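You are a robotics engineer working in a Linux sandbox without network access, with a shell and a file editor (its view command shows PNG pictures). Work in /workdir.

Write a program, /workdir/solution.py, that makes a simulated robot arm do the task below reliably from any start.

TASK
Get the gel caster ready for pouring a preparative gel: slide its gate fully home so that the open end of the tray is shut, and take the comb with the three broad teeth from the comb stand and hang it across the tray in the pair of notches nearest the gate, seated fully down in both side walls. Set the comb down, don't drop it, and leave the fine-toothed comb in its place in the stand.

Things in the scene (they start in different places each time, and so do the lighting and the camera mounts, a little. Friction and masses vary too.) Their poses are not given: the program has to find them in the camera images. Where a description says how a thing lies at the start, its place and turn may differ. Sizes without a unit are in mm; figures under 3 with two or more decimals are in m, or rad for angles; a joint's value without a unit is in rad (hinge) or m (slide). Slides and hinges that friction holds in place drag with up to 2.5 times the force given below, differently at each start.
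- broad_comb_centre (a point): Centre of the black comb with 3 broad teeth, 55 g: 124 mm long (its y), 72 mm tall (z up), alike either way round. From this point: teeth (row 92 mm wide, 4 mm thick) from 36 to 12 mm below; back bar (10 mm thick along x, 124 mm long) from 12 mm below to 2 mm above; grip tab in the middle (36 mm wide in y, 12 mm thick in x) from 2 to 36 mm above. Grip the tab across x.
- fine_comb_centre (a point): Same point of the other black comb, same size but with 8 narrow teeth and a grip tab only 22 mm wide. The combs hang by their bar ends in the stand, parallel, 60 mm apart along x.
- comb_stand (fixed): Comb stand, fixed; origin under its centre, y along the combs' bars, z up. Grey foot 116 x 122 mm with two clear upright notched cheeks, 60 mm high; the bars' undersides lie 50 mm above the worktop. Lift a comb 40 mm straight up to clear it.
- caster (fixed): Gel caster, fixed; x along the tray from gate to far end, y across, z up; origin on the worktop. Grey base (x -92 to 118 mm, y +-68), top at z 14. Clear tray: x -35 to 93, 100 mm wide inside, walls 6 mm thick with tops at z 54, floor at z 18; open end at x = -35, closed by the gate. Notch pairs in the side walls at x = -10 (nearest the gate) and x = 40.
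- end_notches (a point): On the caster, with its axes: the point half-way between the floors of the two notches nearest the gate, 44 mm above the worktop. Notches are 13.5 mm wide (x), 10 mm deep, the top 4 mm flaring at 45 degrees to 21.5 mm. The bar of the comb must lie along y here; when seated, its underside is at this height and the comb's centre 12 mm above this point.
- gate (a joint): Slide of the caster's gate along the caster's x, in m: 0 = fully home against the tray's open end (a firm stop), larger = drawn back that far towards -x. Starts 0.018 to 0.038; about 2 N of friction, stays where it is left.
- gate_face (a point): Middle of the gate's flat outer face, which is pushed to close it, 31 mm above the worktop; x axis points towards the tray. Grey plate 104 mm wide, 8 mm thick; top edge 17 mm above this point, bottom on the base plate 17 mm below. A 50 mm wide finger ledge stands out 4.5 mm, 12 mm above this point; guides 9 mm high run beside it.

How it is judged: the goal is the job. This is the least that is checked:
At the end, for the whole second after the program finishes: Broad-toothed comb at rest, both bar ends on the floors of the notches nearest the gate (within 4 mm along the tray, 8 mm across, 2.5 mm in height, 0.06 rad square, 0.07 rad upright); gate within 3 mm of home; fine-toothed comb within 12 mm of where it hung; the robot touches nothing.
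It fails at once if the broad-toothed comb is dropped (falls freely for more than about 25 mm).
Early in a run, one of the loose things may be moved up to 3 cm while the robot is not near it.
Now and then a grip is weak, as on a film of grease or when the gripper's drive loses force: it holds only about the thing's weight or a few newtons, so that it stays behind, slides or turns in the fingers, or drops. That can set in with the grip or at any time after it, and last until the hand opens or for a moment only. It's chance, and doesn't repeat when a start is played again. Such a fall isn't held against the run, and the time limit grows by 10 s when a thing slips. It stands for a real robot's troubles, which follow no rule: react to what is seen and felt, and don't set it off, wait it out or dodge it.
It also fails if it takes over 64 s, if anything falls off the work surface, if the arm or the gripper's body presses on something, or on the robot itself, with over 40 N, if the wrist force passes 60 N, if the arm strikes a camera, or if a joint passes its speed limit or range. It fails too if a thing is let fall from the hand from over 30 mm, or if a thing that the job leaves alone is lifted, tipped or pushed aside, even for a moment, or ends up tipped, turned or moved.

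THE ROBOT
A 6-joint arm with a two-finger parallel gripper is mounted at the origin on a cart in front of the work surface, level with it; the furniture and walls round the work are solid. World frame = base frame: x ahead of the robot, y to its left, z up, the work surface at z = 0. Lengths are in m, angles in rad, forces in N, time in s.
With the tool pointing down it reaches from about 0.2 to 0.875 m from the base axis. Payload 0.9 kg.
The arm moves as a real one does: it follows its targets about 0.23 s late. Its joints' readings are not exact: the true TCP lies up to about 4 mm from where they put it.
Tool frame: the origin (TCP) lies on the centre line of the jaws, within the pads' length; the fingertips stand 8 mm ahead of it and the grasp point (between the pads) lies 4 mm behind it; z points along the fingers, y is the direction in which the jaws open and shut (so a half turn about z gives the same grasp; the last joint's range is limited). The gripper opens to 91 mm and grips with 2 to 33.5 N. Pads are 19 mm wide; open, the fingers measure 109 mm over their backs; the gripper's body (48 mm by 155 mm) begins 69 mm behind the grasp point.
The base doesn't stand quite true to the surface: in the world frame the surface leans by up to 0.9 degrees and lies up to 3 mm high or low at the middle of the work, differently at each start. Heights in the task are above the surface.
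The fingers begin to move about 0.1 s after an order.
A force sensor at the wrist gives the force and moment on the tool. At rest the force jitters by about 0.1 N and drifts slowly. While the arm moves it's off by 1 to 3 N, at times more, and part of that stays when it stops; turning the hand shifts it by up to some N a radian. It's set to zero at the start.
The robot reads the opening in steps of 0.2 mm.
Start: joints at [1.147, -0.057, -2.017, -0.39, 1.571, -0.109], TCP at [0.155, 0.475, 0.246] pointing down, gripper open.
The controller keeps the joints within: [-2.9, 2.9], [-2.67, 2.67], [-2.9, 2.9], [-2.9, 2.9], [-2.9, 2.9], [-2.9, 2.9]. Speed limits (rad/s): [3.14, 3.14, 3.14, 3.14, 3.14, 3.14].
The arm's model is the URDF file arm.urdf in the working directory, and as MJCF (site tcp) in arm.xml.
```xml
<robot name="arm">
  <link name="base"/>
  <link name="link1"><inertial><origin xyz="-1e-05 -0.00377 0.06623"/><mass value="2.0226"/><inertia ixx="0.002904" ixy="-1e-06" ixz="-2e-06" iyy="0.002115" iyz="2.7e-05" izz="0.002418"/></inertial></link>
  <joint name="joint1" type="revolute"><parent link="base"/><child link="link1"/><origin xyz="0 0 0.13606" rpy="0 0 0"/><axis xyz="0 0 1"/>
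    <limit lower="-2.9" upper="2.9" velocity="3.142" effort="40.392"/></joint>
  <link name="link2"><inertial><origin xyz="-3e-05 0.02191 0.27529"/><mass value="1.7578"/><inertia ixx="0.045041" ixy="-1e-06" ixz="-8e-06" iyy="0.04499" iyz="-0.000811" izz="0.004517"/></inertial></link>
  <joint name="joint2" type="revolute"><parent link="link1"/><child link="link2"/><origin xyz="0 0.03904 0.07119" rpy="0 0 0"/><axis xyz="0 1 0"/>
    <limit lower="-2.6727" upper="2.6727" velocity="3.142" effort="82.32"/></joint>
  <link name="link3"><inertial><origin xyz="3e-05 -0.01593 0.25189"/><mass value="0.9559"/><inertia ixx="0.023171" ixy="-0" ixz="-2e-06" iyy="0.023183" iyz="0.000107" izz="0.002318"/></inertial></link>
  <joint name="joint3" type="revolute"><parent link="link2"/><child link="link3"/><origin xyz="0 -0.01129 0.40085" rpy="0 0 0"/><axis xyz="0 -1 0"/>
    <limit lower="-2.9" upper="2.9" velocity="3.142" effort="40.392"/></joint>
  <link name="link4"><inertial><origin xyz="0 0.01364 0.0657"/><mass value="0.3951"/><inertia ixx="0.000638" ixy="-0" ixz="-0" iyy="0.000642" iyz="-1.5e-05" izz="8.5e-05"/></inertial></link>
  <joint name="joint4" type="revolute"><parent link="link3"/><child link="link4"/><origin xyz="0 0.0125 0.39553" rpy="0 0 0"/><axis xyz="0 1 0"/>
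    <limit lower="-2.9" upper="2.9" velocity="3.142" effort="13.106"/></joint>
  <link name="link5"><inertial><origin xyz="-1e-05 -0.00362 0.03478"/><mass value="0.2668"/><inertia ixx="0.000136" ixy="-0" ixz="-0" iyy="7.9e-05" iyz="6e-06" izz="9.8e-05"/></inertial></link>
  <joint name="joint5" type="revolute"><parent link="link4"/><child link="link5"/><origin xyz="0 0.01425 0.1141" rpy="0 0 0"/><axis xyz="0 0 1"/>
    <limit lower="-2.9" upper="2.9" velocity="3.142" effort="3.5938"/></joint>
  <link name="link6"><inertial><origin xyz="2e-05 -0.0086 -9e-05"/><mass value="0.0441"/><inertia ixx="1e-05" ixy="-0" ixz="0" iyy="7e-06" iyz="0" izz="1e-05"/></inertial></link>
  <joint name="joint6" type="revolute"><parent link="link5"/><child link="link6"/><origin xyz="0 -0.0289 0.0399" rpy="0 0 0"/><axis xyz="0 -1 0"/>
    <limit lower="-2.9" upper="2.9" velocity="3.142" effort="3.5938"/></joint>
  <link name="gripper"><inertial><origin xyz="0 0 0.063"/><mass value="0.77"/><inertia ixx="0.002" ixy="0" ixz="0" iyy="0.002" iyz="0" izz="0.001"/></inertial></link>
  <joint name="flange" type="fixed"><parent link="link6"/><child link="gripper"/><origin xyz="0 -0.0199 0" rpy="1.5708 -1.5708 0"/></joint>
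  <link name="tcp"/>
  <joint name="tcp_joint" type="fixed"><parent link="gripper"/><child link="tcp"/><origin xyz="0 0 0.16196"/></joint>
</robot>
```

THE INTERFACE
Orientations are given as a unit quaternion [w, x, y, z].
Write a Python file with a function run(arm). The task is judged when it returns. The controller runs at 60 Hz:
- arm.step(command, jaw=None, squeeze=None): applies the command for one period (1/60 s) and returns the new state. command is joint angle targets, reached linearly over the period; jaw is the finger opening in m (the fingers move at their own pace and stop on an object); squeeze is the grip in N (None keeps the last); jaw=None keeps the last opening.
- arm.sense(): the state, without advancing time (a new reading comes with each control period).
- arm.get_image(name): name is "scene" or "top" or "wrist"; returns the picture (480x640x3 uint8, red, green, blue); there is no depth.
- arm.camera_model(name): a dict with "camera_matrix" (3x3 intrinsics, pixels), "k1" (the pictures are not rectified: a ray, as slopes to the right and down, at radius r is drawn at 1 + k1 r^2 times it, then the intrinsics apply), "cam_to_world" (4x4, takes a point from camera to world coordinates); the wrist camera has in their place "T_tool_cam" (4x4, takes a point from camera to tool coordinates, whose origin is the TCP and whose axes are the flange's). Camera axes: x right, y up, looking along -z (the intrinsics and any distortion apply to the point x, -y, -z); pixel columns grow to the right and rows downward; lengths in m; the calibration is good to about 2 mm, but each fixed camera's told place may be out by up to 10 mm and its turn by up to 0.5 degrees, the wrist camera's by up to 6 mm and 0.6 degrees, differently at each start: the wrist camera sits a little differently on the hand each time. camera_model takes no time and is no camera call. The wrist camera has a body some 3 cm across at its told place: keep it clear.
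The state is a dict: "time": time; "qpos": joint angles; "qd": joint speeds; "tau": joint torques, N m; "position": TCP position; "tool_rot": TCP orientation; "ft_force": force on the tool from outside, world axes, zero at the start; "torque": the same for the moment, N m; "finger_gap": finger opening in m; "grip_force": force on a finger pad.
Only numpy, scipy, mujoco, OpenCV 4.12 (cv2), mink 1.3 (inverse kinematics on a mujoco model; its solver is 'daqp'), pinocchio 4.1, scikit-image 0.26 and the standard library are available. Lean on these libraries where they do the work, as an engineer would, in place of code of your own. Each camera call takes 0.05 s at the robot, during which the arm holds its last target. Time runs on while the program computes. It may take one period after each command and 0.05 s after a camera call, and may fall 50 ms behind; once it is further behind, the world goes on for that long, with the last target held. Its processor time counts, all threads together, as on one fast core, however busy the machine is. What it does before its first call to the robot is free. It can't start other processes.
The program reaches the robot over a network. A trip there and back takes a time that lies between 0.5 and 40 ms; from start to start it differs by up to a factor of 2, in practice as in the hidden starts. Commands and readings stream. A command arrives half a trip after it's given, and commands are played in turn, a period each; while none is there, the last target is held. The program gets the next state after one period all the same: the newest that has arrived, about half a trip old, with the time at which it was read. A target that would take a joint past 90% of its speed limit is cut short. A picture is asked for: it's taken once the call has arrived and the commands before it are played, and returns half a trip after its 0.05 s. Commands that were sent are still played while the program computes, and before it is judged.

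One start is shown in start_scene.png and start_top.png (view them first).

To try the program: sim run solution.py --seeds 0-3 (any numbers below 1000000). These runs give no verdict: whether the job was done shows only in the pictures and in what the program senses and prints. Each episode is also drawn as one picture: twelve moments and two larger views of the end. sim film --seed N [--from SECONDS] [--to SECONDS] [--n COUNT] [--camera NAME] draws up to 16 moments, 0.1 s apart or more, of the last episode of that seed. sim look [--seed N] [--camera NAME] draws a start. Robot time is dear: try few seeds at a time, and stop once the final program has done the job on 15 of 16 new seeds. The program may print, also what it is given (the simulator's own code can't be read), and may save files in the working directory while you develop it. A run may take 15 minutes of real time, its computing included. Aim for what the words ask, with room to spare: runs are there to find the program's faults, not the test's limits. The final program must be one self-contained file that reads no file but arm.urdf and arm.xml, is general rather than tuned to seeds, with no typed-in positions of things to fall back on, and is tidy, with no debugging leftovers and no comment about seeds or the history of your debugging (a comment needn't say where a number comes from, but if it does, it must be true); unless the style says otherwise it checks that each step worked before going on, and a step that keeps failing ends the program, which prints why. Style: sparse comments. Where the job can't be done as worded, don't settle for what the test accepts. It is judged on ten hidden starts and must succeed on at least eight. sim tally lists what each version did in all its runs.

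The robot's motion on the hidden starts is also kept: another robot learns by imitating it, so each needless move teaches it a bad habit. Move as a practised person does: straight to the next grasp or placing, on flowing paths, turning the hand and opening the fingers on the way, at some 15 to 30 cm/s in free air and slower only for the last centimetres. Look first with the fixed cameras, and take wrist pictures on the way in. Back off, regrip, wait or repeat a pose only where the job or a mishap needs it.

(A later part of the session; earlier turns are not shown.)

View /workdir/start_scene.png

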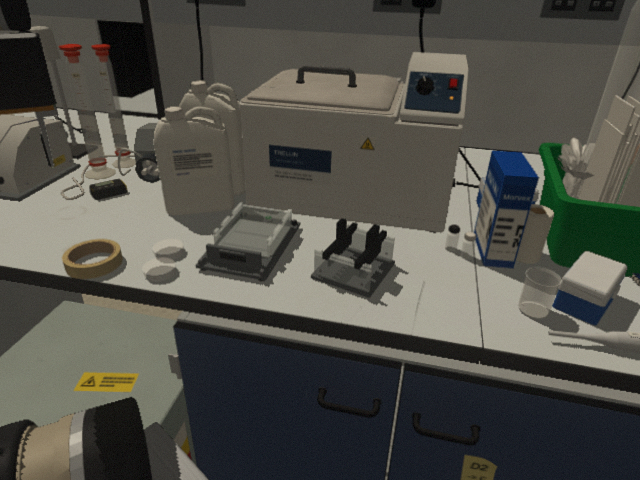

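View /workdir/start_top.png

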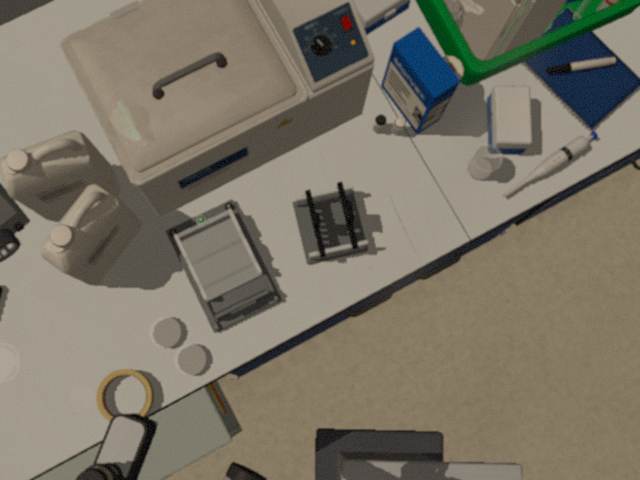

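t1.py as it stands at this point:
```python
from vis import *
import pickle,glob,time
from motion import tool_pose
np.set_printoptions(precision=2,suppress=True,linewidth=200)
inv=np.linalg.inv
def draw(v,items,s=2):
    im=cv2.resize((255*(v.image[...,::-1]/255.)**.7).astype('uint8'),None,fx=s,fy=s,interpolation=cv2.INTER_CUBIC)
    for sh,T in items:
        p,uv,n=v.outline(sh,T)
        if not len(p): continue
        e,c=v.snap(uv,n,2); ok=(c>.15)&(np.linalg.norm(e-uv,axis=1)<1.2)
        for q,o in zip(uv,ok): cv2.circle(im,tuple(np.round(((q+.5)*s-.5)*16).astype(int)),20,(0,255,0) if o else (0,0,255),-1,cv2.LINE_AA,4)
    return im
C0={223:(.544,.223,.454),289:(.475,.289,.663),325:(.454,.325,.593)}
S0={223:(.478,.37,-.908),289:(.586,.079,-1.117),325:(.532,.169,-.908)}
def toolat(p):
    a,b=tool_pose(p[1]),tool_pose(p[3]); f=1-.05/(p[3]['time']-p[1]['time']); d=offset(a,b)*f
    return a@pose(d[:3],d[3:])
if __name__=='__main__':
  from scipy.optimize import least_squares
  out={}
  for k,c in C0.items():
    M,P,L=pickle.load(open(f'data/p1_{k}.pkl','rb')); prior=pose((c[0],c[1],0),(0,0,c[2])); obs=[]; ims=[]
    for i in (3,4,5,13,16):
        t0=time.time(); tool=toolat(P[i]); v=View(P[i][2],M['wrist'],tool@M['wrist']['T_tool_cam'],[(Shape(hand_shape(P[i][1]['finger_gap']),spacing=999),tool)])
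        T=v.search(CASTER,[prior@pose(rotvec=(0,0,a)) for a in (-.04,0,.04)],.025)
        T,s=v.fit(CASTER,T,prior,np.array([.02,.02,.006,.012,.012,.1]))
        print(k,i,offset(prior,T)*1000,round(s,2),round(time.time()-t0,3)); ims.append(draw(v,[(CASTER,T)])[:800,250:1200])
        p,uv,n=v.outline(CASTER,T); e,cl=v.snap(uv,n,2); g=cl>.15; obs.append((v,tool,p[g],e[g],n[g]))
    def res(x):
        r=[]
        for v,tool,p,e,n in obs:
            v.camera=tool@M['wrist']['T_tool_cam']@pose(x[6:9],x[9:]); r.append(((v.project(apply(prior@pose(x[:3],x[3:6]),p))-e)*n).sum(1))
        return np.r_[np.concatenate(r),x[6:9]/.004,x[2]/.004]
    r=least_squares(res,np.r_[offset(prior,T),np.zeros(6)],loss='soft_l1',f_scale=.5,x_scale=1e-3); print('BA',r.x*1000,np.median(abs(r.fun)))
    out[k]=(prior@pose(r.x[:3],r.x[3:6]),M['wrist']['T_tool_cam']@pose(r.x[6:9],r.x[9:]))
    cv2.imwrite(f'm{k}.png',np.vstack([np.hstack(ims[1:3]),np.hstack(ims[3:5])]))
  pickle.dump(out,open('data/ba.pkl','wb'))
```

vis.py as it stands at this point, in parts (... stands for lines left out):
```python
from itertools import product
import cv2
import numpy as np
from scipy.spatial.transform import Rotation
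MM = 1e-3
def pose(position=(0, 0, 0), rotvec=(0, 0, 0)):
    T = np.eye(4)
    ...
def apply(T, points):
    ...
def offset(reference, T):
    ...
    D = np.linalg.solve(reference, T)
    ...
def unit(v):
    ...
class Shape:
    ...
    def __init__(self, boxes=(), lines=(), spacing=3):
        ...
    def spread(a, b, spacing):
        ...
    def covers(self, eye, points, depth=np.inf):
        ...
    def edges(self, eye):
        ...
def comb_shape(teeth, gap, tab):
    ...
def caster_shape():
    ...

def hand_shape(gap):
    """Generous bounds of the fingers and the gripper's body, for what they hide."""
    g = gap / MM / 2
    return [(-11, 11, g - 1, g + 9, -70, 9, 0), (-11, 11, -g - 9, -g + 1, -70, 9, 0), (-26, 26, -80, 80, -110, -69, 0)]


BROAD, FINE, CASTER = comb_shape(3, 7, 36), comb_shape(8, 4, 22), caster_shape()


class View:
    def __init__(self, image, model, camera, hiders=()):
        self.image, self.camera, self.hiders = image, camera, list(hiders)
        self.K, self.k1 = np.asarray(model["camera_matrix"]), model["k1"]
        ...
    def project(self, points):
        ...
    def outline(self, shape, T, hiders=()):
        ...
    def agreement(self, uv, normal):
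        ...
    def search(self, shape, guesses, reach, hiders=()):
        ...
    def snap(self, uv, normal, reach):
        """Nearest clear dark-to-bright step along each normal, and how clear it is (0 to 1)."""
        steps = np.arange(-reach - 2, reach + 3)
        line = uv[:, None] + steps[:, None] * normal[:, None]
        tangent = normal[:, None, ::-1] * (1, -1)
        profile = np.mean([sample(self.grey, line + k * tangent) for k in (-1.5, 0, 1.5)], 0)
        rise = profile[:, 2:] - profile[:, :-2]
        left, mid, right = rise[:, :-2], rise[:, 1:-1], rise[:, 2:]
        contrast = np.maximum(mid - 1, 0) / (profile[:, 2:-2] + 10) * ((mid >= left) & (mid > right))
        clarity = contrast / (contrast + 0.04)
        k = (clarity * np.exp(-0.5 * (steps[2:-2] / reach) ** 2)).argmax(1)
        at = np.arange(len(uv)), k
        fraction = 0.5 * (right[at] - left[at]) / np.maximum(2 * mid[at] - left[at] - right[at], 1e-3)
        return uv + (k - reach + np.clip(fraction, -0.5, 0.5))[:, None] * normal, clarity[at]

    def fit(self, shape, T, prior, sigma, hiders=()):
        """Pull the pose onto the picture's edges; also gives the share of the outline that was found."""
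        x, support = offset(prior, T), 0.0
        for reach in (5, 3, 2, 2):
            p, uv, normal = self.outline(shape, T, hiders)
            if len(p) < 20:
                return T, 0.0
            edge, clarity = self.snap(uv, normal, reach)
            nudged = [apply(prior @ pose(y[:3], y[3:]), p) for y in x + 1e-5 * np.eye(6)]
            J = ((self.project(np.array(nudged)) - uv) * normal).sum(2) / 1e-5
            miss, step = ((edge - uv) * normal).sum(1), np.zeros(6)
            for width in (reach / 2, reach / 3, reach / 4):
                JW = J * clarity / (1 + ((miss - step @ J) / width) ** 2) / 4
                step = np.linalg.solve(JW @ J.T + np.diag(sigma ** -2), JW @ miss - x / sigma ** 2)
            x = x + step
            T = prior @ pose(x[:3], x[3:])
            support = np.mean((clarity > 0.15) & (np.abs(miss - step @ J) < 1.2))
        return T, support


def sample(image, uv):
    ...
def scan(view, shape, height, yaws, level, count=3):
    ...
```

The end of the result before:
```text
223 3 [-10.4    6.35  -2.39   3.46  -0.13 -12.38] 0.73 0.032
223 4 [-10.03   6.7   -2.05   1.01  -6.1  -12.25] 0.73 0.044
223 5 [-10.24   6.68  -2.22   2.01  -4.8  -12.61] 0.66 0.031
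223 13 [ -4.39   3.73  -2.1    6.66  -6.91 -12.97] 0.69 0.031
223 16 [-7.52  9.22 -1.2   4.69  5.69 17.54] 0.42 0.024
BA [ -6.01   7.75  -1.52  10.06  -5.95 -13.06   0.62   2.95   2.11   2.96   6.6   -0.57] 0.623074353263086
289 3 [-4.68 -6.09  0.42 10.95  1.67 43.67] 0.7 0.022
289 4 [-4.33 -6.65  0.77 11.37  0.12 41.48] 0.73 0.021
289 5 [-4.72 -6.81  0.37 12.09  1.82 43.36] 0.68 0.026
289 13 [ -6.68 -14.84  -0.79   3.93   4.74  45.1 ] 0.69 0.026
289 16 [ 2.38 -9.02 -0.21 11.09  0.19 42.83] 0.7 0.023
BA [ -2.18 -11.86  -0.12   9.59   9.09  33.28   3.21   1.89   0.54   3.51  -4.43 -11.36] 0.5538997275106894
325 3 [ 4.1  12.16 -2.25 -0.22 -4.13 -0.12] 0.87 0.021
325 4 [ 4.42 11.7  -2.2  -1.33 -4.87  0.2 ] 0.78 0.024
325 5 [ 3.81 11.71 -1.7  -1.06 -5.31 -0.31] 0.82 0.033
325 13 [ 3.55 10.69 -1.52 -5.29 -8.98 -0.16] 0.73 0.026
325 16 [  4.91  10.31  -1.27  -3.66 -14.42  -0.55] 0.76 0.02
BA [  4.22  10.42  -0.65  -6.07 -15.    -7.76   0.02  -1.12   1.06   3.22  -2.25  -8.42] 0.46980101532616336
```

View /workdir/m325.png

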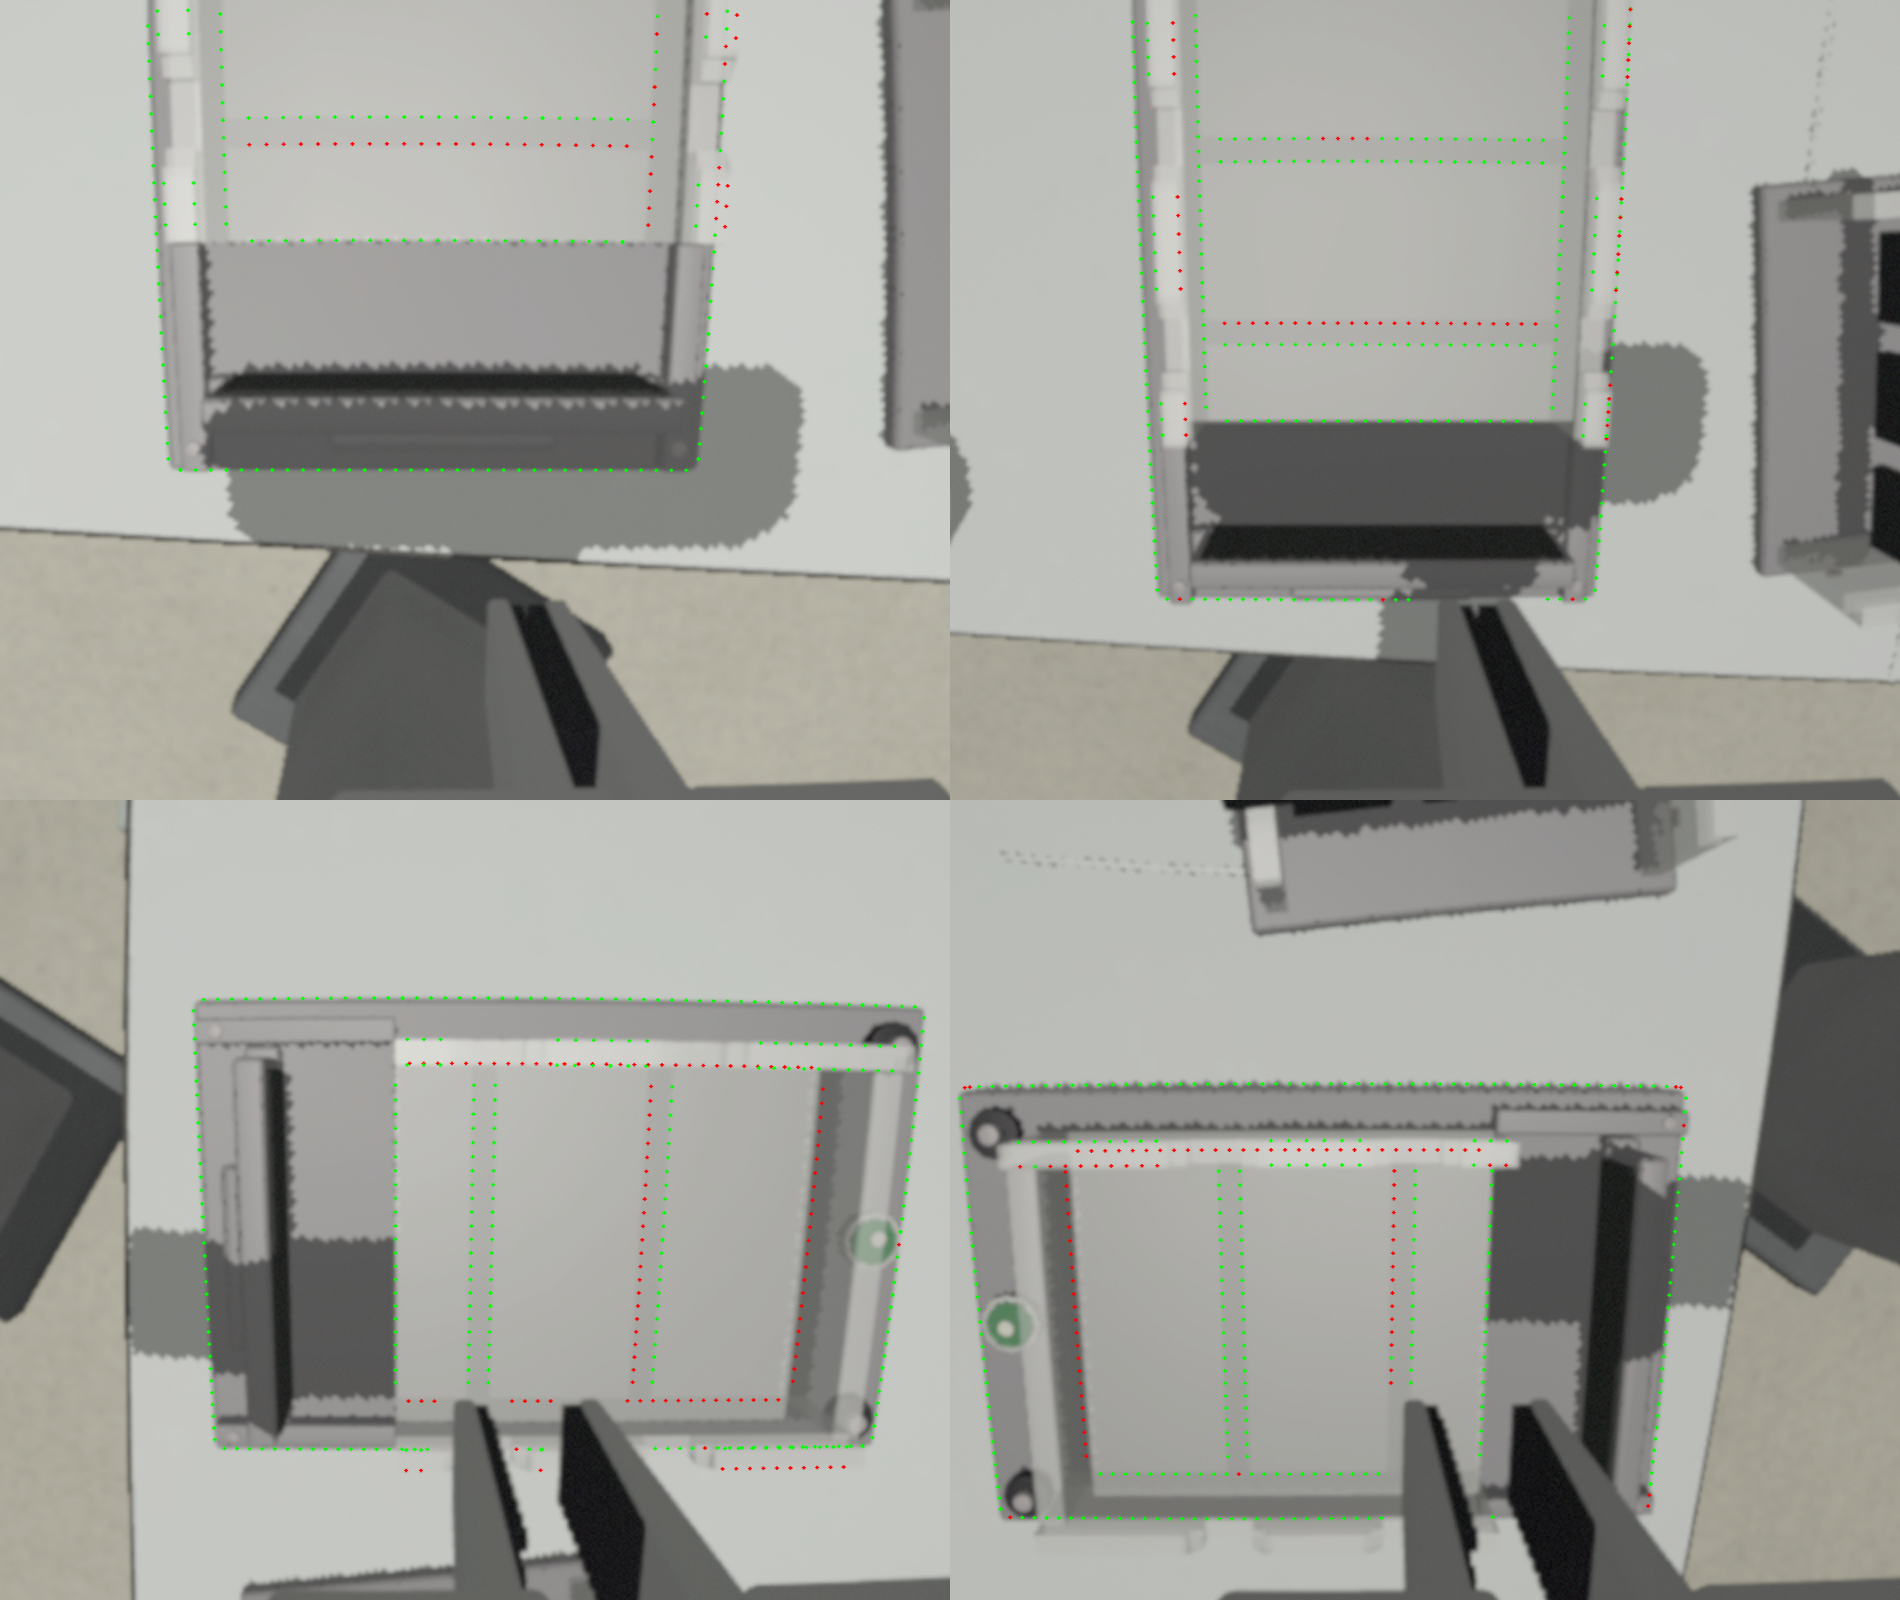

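```bash
cd /workdir; sed -i 's/(87, -1)/(88, -1)/; s/contrast + 0.04/contrast + 0.02/; s/mid - 1, 0/mid - 0.7, 0/; s/for reach in (5, 3, 2, 2)/for reach in (6, 4, 3, 2, 2)/' vis.py; sed -i 's/for a in (-.04,0,.04)/for a in (-.04,-.02,0,.02,.04)/' t1.py; OMP_NUM_THREADS=1 python t1.py
cat > t2.py <<'E'
from t1 import *
B=pickle.load(open('data/ba.pkl','rb')); rows=[]; crow=[]
for k in C0:
    M,P,L=pickle.load(open(f'data/p1_{k}.pkl','rb')); row=[]
    for i in (2,11):
        v=View(P[i][2],M['wrist'],B[k][1]); g=P[i][1]['finger_gap']*500; s=4
        im=draw(v,[],s)
        for sg in (-1,1):
            for x,y in ((9.5,0),(-9.5,0),(9.5,2),(9.5,5)):
                for z in range(8,-40,-4):
                    q=v.project(np.array([x,sg*(g+y),z])*MM); cv2.circle(im,tuple(np.round(((q+.5)*s-.5)*16).astype(int)),20,(0,255,0) if y==0 else (0,0,255),-1,cv2.LINE_AA,4)
            u=int(v.project(np.array([0,sg*(g+3),-10])*MM)[0]); row.append(im[290*s:440*s,(u-58)*s:(u+58)*s])
    rows.append(np.hstack(row)); c=S0[k]; st=pose((c[0],c[1],0),(0,0,c[2])); cr=[]
    for i in (8,9,10,11,12):
        tool=toolat(P[i]); v=View(P[i][2],M['wrist'],tool@B[k][1],[(Shape(hand_shape(P[i][1]['finger_gap']),spacing=999),tool)]); it=[]
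        for x in (-.03,.03):
            pr=st@pose((x,0,.062)); R=[]
            for sh in (BROAD,FINE):
                T=v.search(sh,[pr@pose(rotvec=(0,0,a)) for a in (-.04,0,.04)],.022)
                T,s=v.fit(sh,T,pr,np.array([.02,.02,.004,.012,.03,.1])); R.append((s,sh,T))
            b=max(R,key=lambda r:r[0]); print(k,i,x,offset(pr,b[2])*1000,np.array([r[0] for r in R])); it.append(b[1:])
        cr.append(draw(v,it)[:800,300:1100])
    crow.append(np.vstack([cr[2][:620],cr[4][200:]])[:,100:760])
cv2.imwrite('m.png',np.vstack(rows)); cv2.imwrite('m0.png',np.hstack(crow))
E
python t2.py | sort -k1,1 -k3,3 -s
```

View /workdir/m.png

View /workdir/m0.png

```text
223 3 [-10.41   6.36  -2.46   4.04  -0.13 -12.48] 0.72 0.027
223 4 [-10.03   6.71  -2.08   1.25  -6.02 -12.26] 0.73 0.026
223 5 [-10.22   6.69  -2.26   2.11  -4.39 -12.6 ] 0.66 0.028
223 13 [ -4.38   3.72  -1.98   7.    -7.13 -13.06] 0.69 0.028
223 16 [ -6.76  12.42  -3.47   0.49  -4.76 -16.26] 0.71 0.023
BA [-5.75  8.12 -1.44  8.61 -7.18 -9.49 -0.08  3.25  2.23  2.55  3.9   4.52] 0.4342817662734758
289 3 [-4.74 -6.16  0.12 11.23  2.61 43.64] 0.7 0.024
289 4 [-4.32 -6.65  0.78 11.77  0.23 41.4 ] 0.76 0.033
289 5 [-4.7  -6.81  0.36 12.53  2.66 43.33] 0.7 0.033
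289 13 [ -6.6  -14.81  -0.51   4.57   6.86  44.95] 0.67 0.029
289 16 [ 2.44 -9.01 -0.08 11.26  1.37 42.81] 0.71 0.024
BA [ -2.14 -11.85  -0.05   9.74   8.54  33.53   3.14   1.76   0.47   4.08  -4.72 -11.15] 0.5024895251272248
325 3 [ 4.1  12.16 -2.3  -0.11 -4.13 -0.15] 0.87 0.02
325 4 [ 4.43 11.69 -2.16 -1.15 -5.36  0.05] 0.79 0.023
325 5 [ 3.84 11.7  -1.72 -1.35 -5.25 -0.39] 0.83 0.025
325 13 [ 3.56 10.69 -1.47 -5.33 -9.22 -0.14] 0.72 0.026
325 16 [  5.01  10.28  -1.11  -4.3  -13.02  -0.73] 0.76 0.023
BA [  4.27  10.43  -0.86  -6.17 -15.82  -7.44  -0.03  -1.     0.71   3.13  -2.47  -8.06] 0.4080552052211198
223 8 -0.03 [-10.97  -2.53  -1.53   4.7   25.87  11.72] [0.67 0.78]
223 9 -0.03 [-9.74 -2.8  -1.23  3.5  15.17 12.74] [0.91 0.99]
223 10 -0.03 [-9.16 -2.81 -1.48  3.34 11.62 12.78] [0.89 0.96]
223 11 -0.03 [-8.99 -2.65  0.04  4.68 26.83 12.58] [0.57 0.79]
223 12 -0.03 [-8.56 -3.02 -0.48  0.08 -3.18 11.31] [0.8  0.91]
223 8 0.03 [-10.32  -2.55  -1.07   1.99   5.32   8.58] [0.97 0.91]
223 9 0.03 [-8.78 -2.75 -1.4   3.52 13.11  7.17] [0.9  0.73]
223 10 0.03 [-8.63 -2.65 -1.24  5.01  0.6   6.42] [0.81 0.65]
223 11 0.03 [-8.73 -3.16  0.83  1.41  2.74  8.06] [0.9  0.77]
223 12 0.03 [-8.6  -2.77  1.3   4.72 -2.52  3.97] [0.82 0.54]
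289 8 -0.03 [ 10.49   7.41  -1.76  -6.31 -12.74  11.44] [0.63 0.79]
289 9 -0.03 [ 9.91  7.77 -1.72 -4.32 -0.16 10.39] [0.9  0.96]
289 10 -0.03 [ 9.63  7.78 -0.99 -1.33 -4.46 10.35] [0.82 0.96]
289 11 -0.03 [ 9.21  7.56 -1.24 -2.6   1.88  8.01] [0.83 0.95]
289 12 -0.03 [ 9.63  7.4  -0.83 -1.51  4.73 11.24] [0.83 0.92]
289 8 0.03 [ 11.95   6.27  -1.35  -0.71 -11.53  15.58] [0.8  0.36]
289 9 0.03 [11.53  6.67 -1.67 -5.17 -4.14 13.3 ] [0.95 0.56]
289 10 0.03 [11.38  6.87 -1.84 -3.7  -0.71 13.59] [0.96 0.63]
289 11 0.03 [10.9   6.76 -0.91  0.38  5.31 14.38] [0.93 0.84]
289 12 0.03 [11.53  6.47 -1.73  0.38 -3.88 16.53] [0.93 0.55]
325 8 -0.03 [-9.06  2.5  -1.15  8.25 -6.06 33.43] [0.9  0.55]
325 9 -0.03 [-9.75  2.98 -0.88  3.41 -0.03 29.74] [0.83 0.7 ]
325 10 -0.03 [ -9.99   3.31  -1.28   0.97 -13.3   32.45] [0.93 0.83]
325 11 -0.03 [-10.03   2.96   0.64   3.42   4.35  30.06] [0.87 0.62]
325 12 -0.03 [-10.06   3.38   1.92   1.5    2.73  27.34] [0.91 0.72]
325 8 0.03 [ -7.72   6.13  -2.34   4.2  -18.54  25.96] [0.59 0.65]
325 9 0.03 [ -8.57   6.28  -1.7   10.76 -15.03  28.92] [0.71 0.86]
325 10 0.03 [ -8.92   6.38  -1.46   6.35 -16.62  28.85] [0.81 0.87]
325 11 0.03 [-8.98  2.27 -0.94 -0.69  0.84 28.18] [0.75 0.79]
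325 12 0.03 [ -8.79   6.11  -0.56   6.03 -19.75  28.39] [0.57 0.73]
```

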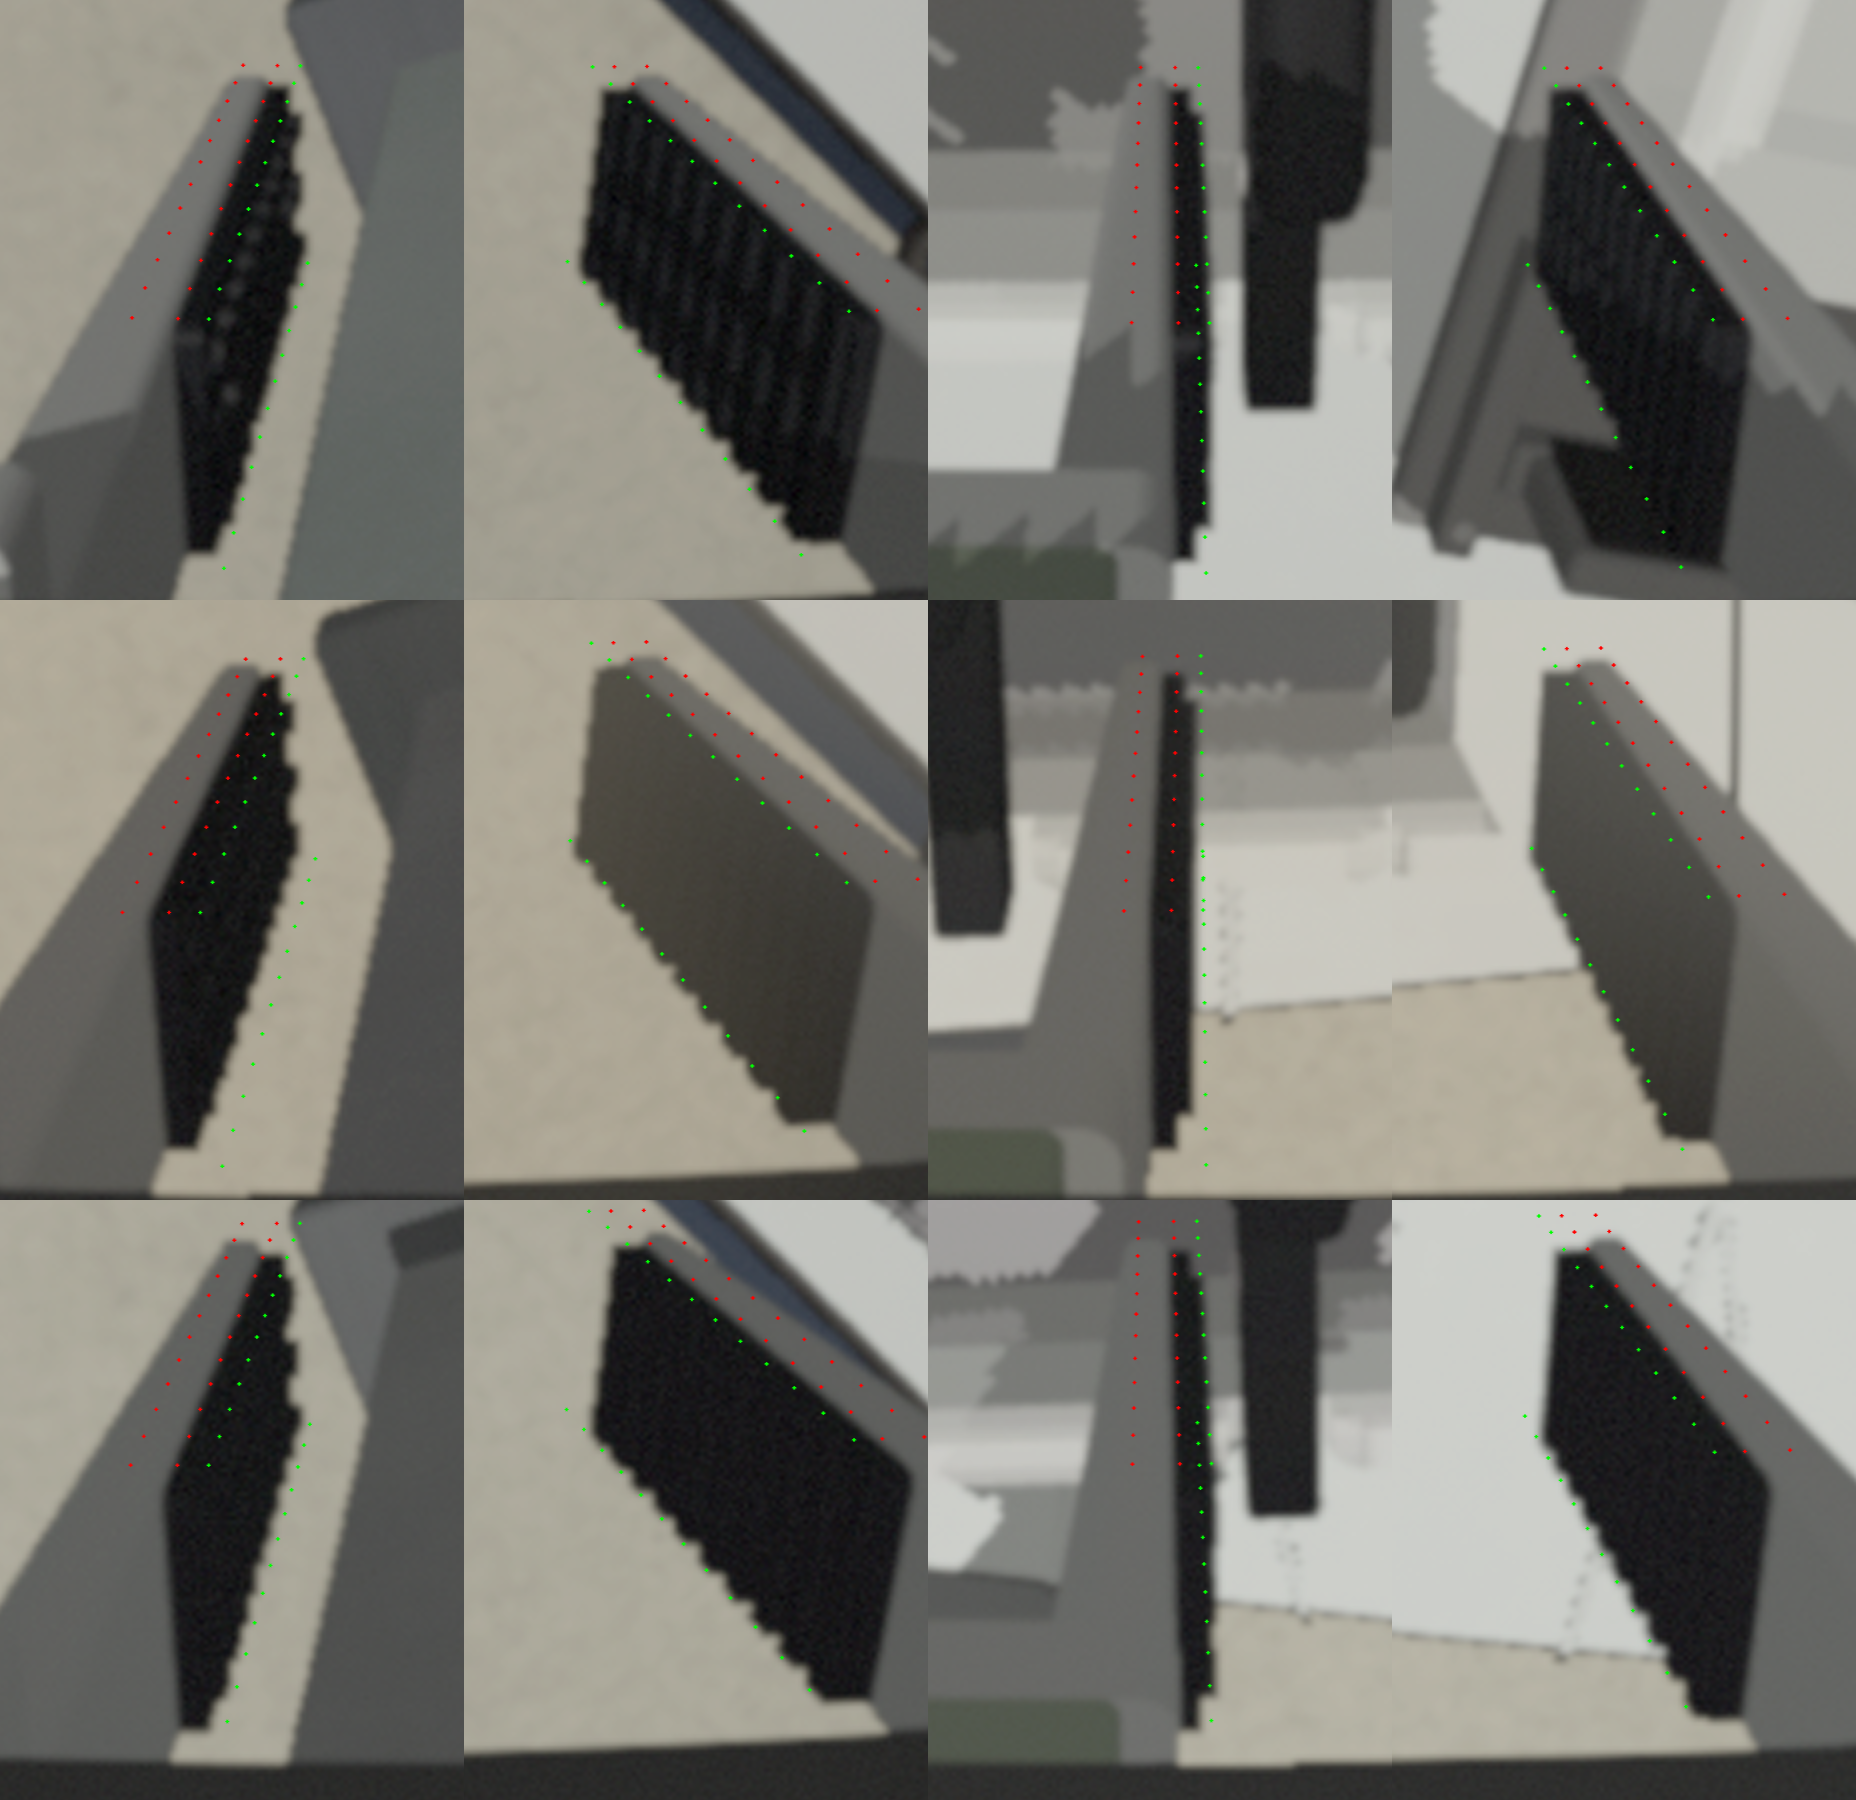

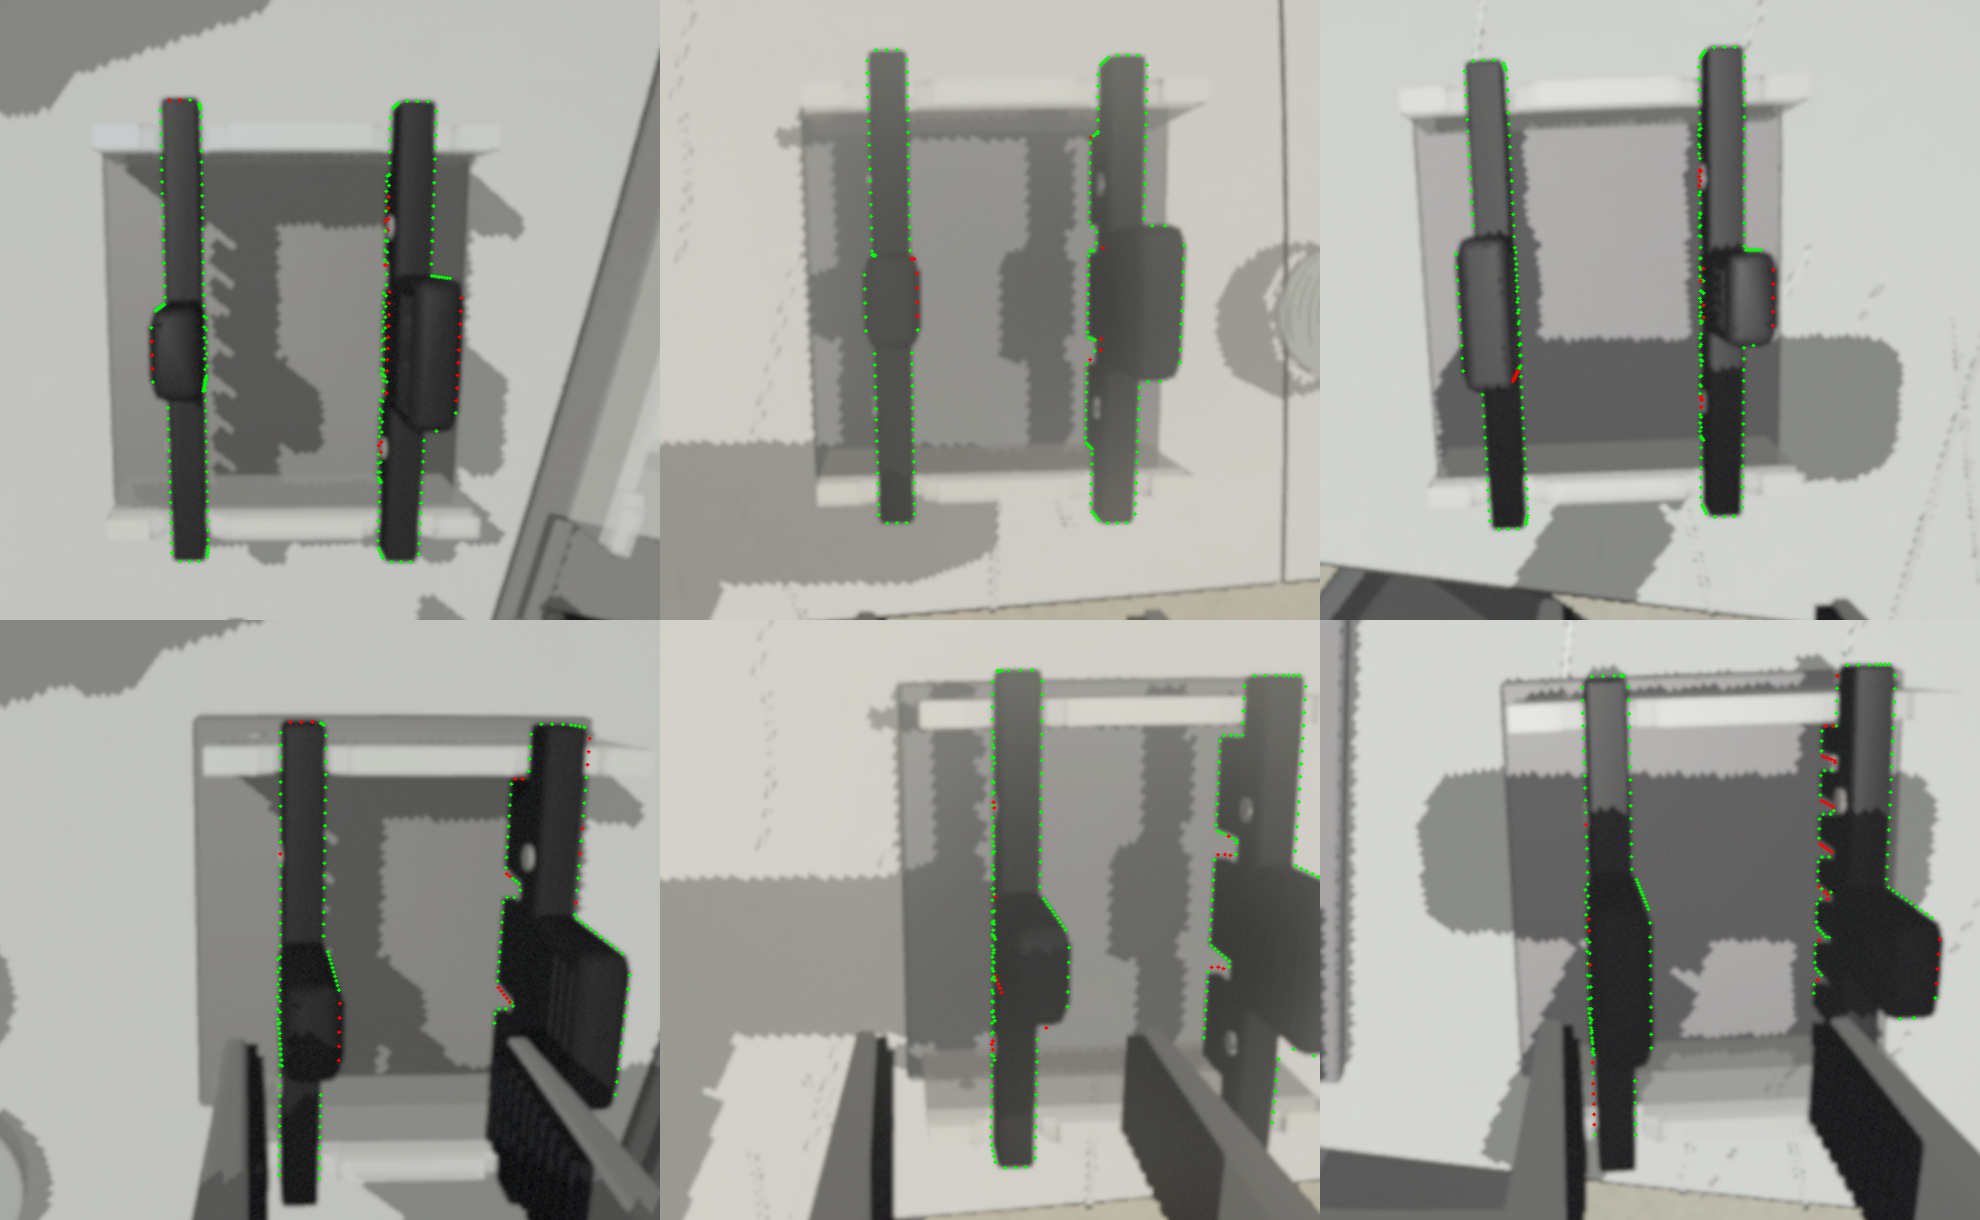

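```bash
cd /workdir; sed -i 's/-1, 36, 3)\]/-1, 36, 2)]/; s/comb_shape(3, 7, 36), comb_shape(8, 4, 22)/comb_shape(3, 4, 36), comb_shape(8, 4, 22)/' vis.py
cat > t3.py <<'E'
from t1 import *
from scipy.optimize import least_squares
B=pickle.load(open('data/ba.pkl','rb'))
def padlines(g,q):
    a,t,r,r2,z0=q; z1=7.5; L=[]
    for s in (-1,1):
        L+=[((a,s*(g+t),z0+1),(a,s*(g+t),z1-1),(0,s,0)),((-a+1,s*(g+t),z0),(a-1,s*(g+t),z0),(0,s,0)),
            ((-a+1,s*(g+r),z1),(a-1,s*(g+r),z1),(0,-s,0)),((-a,s*(g+r2),z0+4),(-a,s*(g+r2),z1-1),(0,-s,0)),
            ((a,s*(g+1),z1),(a,s*(g+2),z1),(1,0,0)),((-a,s*(g+1),z0),(-a,s*(g+2),z0),(-1,0,0))]
    L=np.array(L,float); N=[12,8,8,12,3,3]*2
    return np.concatenate([[[(a+(b-a)*(i+.5)/n)*MM,unit(b-a),c] for i in range(n)] for (a,b,c),n in zip(L,N)])
q=np.array([8.5,2.5,.6,.4,-37]); D={}
for k,c in C0.items():
    M,P,L=pickle.load(open(f'data/p1_{k}.pkl','rb')); told=M['wrist']['T_tool_cam']; po=[];co=[]
    for i in (2,):
        g=P[i][1]['finger_gap']*500; v=View(P[i][2],M['wrist'],told); sh=Shape(); sh.marks=padlines(g,q)
        T=v.search(sh,[np.eye(4)],.008); T,s=v.fit(sh,T,np.eye(4),np.array([.004]*3+[.006]*3)); print(k,offset(told,inv(T)@told)*1000,s)
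        p,uv,n=v.outline(sh,T); e,cl=v.snap(uv,n,3); po.append((v,g,e,n,cl)); m0=offset(told,inv(T)@told)
    for i in (3,4,5,13,16):
        tool=toolat(P[i]); v=View(P[i][2],M['wrist'],tool@B[k][1],[(Shape(hand_shape(P[i][1]['finger_gap']),spacing=999),tool)])
        T=v.search(CASTER,[B[k][0]],.005);T,s=v.fit(CASTER,T,T,np.array([.02,.02,.006,.012,.012,.1]))
        p,uv,n=v.outline(CASTER,T); e,cl=v.snap(uv,n,2); g=cl>.15; co.append((v,tool,p[g],e[g],n[g]))
    D[k]=(po,co,m0)
def res(X):
    r=[]
    for j,k in enumerate(D):
        x=X[5+12*j:17+12*j]*MM; mt=told@pose(x[6:9],x[9:])
        for v,g,e,n,cl in D[k][0]:
            v.camera=mt; r.append(((v.project(padlines(g,X[:5])[:,0])-e)*n).sum(1)*cl)
        for v,tool,p,e,n in D[k][1]:
            v.camera=tool@mt; r.append(.3*((v.project(apply(B[k][0]@pose(x[:3],x[3:6]),p))-e)*n).sum(1))
        r.append(x[6:]/8)
    return np.concatenate(r)
r=least_squares(res,np.concatenate([q]+[np.r_[np.zeros(6),D[k][2]*1000] for k in D]),loss='soft_l1',f_scale=.5)
print(r.x[:5]); print(r.x[5:].reshape(3,12)); print(r.fun[:92]); print([B[k][0][2,3]*1000 for k in D])
E
python t3.py;  python t2.py | sort -k1,1 -k3,3 -s
```

```text
223 [-0.4   3.28  2.67  0.04  2.11  2.97] 0.6847826086956522
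289 [ 4.22  1.58  0.52  0.01 -0.2  -2.65] 0.717391304347826
325 [-0.16 -0.48 -1.47  0.41 -1.37 -2.15] 0.6521739130434783
[  8.67   2.53   0.19   0.16 -34.32]
[[-0.02 -0.   -1.88 -1.31  0.34  1.41 -0.38  3.49  0.46  3.23  2.59  5.91]
 [ 0.04  0.17 -2.25  2.09  0.03  5.83  4.17  1.63 -1.6   5.94 -1.99 -4.24]
 [-0.15  0.26 -4.85  0.9   1.09  4.24 -0.43 -0.17 -3.89  4.17 -4.39 -3.38]]
[ 0.13  0.12  0.11  0.14  0.08  0.05  0.01 -0.07 -0.02 -0.16 -0.11  1.66  0.29  0.37  0.39  0.25  0.24  0.22  0.13 -0.09  0.74  0.71 -0.73  0.03  0.89 -0.83 -0.58  1.45 -0.01 -0.22  0.16  0.67  0.05
 -0.08  0.26  0.28  0.22  0.46  0.35  0.35  0.56  0.6   0.65  0.71  0.68  0.63 -0.17 -0.19 -0.21 -0.18 -0.2  -0.29 -0.23 -0.31 -0.33 -0.35 -0.35  1.66 -0.4  -0.37 -0.43 -0.45 -0.52 -0.55 -0.46 -0.43
 -0.26 -0.1  -0.21 -0.08 -0.29 -0.18 -0.07 -0.36 -1.45 -0.47 -0.26 -1.15 -1.28 -0.72 -0.49 -0.77 -1.24 -0.8  -0.52 -0.19  0.    0.    0.    0.28  0.28  0.23]
[np.float64(-1.4356871954598756), np.float64(-0.04968247083884756), np.float64(-0.8571005358395257)]
223 8 -0.03 [-10.95  -2.52  -1.62   4.94  27.07  12.23] [0.67 0.82]
223 9 -0.03 [-9.79 -2.99 -1.84  2.94 16.44 12.8 ] [0.88 0.97]
223 10 -0.03 [-9.27 -3.45 -3.07  3.21  8.69 11.96] [0.85 0.98]
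223 11 -0.03 [-9.   -2.74 -0.26  4.87 28.77 13.09] [0.55 0.78]
223 12 -0.03 [-8.55 -3.05 -1.05  0.35 -7.96 11.57] [0.78 0.9 ]
223 8 0.03 [-10.31  -2.58  -1.31   1.76   7.54   8.9 ] [0.97 0.94]
223 9 0.03 [-8.78 -2.84 -1.71  3.32 10.22  7.1 ] [0.92 0.78]
223 10 0.03 [-8.6  -2.74 -1.41  4.98  1.27  6.57] [0.84 0.66]
223 11 0.03 [-8.72 -3.22  1.03  1.95  3.23  8.6 ] [0.89 0.79]
223 12 0.03 [-9.24 -2.82  2.41  2.95 -8.88 -0.03] [0.72 0.54]
289 8 -0.03 [ 10.55   7.42  -1.76  -6.86 -10.01  11.  ] [0.63 0.82]
289 9 -0.03 [ 9.9   7.71 -1.77 -3.6  -1.34 10.49] [0.89 0.95]
289 10 -0.03 [ 9.63  7.6  -0.99  2.12  1.75 10.08] [0.83 0.94]
289 11 -0.03 [ 9.36  7.41 -0.88  1.05  5.58  8.41] [0.84 0.95]
289 12 -0.03 [ 9.5   7.4  -0.34  3.72  0.67 11.9 ] [0.87 0.92]
289 8 0.03 [ 11.97   6.3   -1.33  -0.84 -10.75  15.05] [0.66 0.37]
289 9 0.03 [11.44  6.66 -1.9  -4.31 -8.8  13.65] [0.85 0.59]
289 10 0.03 [11.34  6.92 -2.06 -3.78 -3.42 13.28] [0.88 0.61]
289 11 0.03 [10.78  6.61 -0.62  4.2   2.38 14.82] [0.93 0.83]
289 12 0.03 [ 10.9    6.43  -0.79  -0.62 -11.59  16.78] [0.81 0.54]
325 8 -0.03 [-9.04  2.42 -1.77  5.9  -9.35 33.29] [0.88 0.61]
325 9 -0.03 [-9.72  2.77 -0.92  4.32  2.79 29.79] [0.85 0.71]
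325 10 -0.03 [ -9.97   3.15  -1.16   2.82 -10.16  32.49] [0.92 0.82]
325 11 -0.03 [-10.2    3.04  -0.43   3.3    5.47  31.23] [0.79 0.6 ]
325 12 -0.03 [-9.99  3.45  0.87  0.6   1.56 27.72] [0.78 0.69]
325 8 0.03 [ -7.69   6.15  -2.35   3.94 -17.16  25.72] [0.56 0.68]
325 9 0.03 [ -8.56   6.25  -1.7   11.36 -14.49  29.2 ] [0.76 0.87]
325 10 0.03 [ -8.87   6.3   -1.47   7.43 -13.95  29.61] [0.77 0.87]
325 11 0.03 [-8.95  2.59 -1.2  -1.46  5.05 27.7 ] [0.72 0.9 ]
325 12 0.03 [ -8.51   6.18  -1.38   5.7  -18.17  27.65] [0.6  0.69]
```

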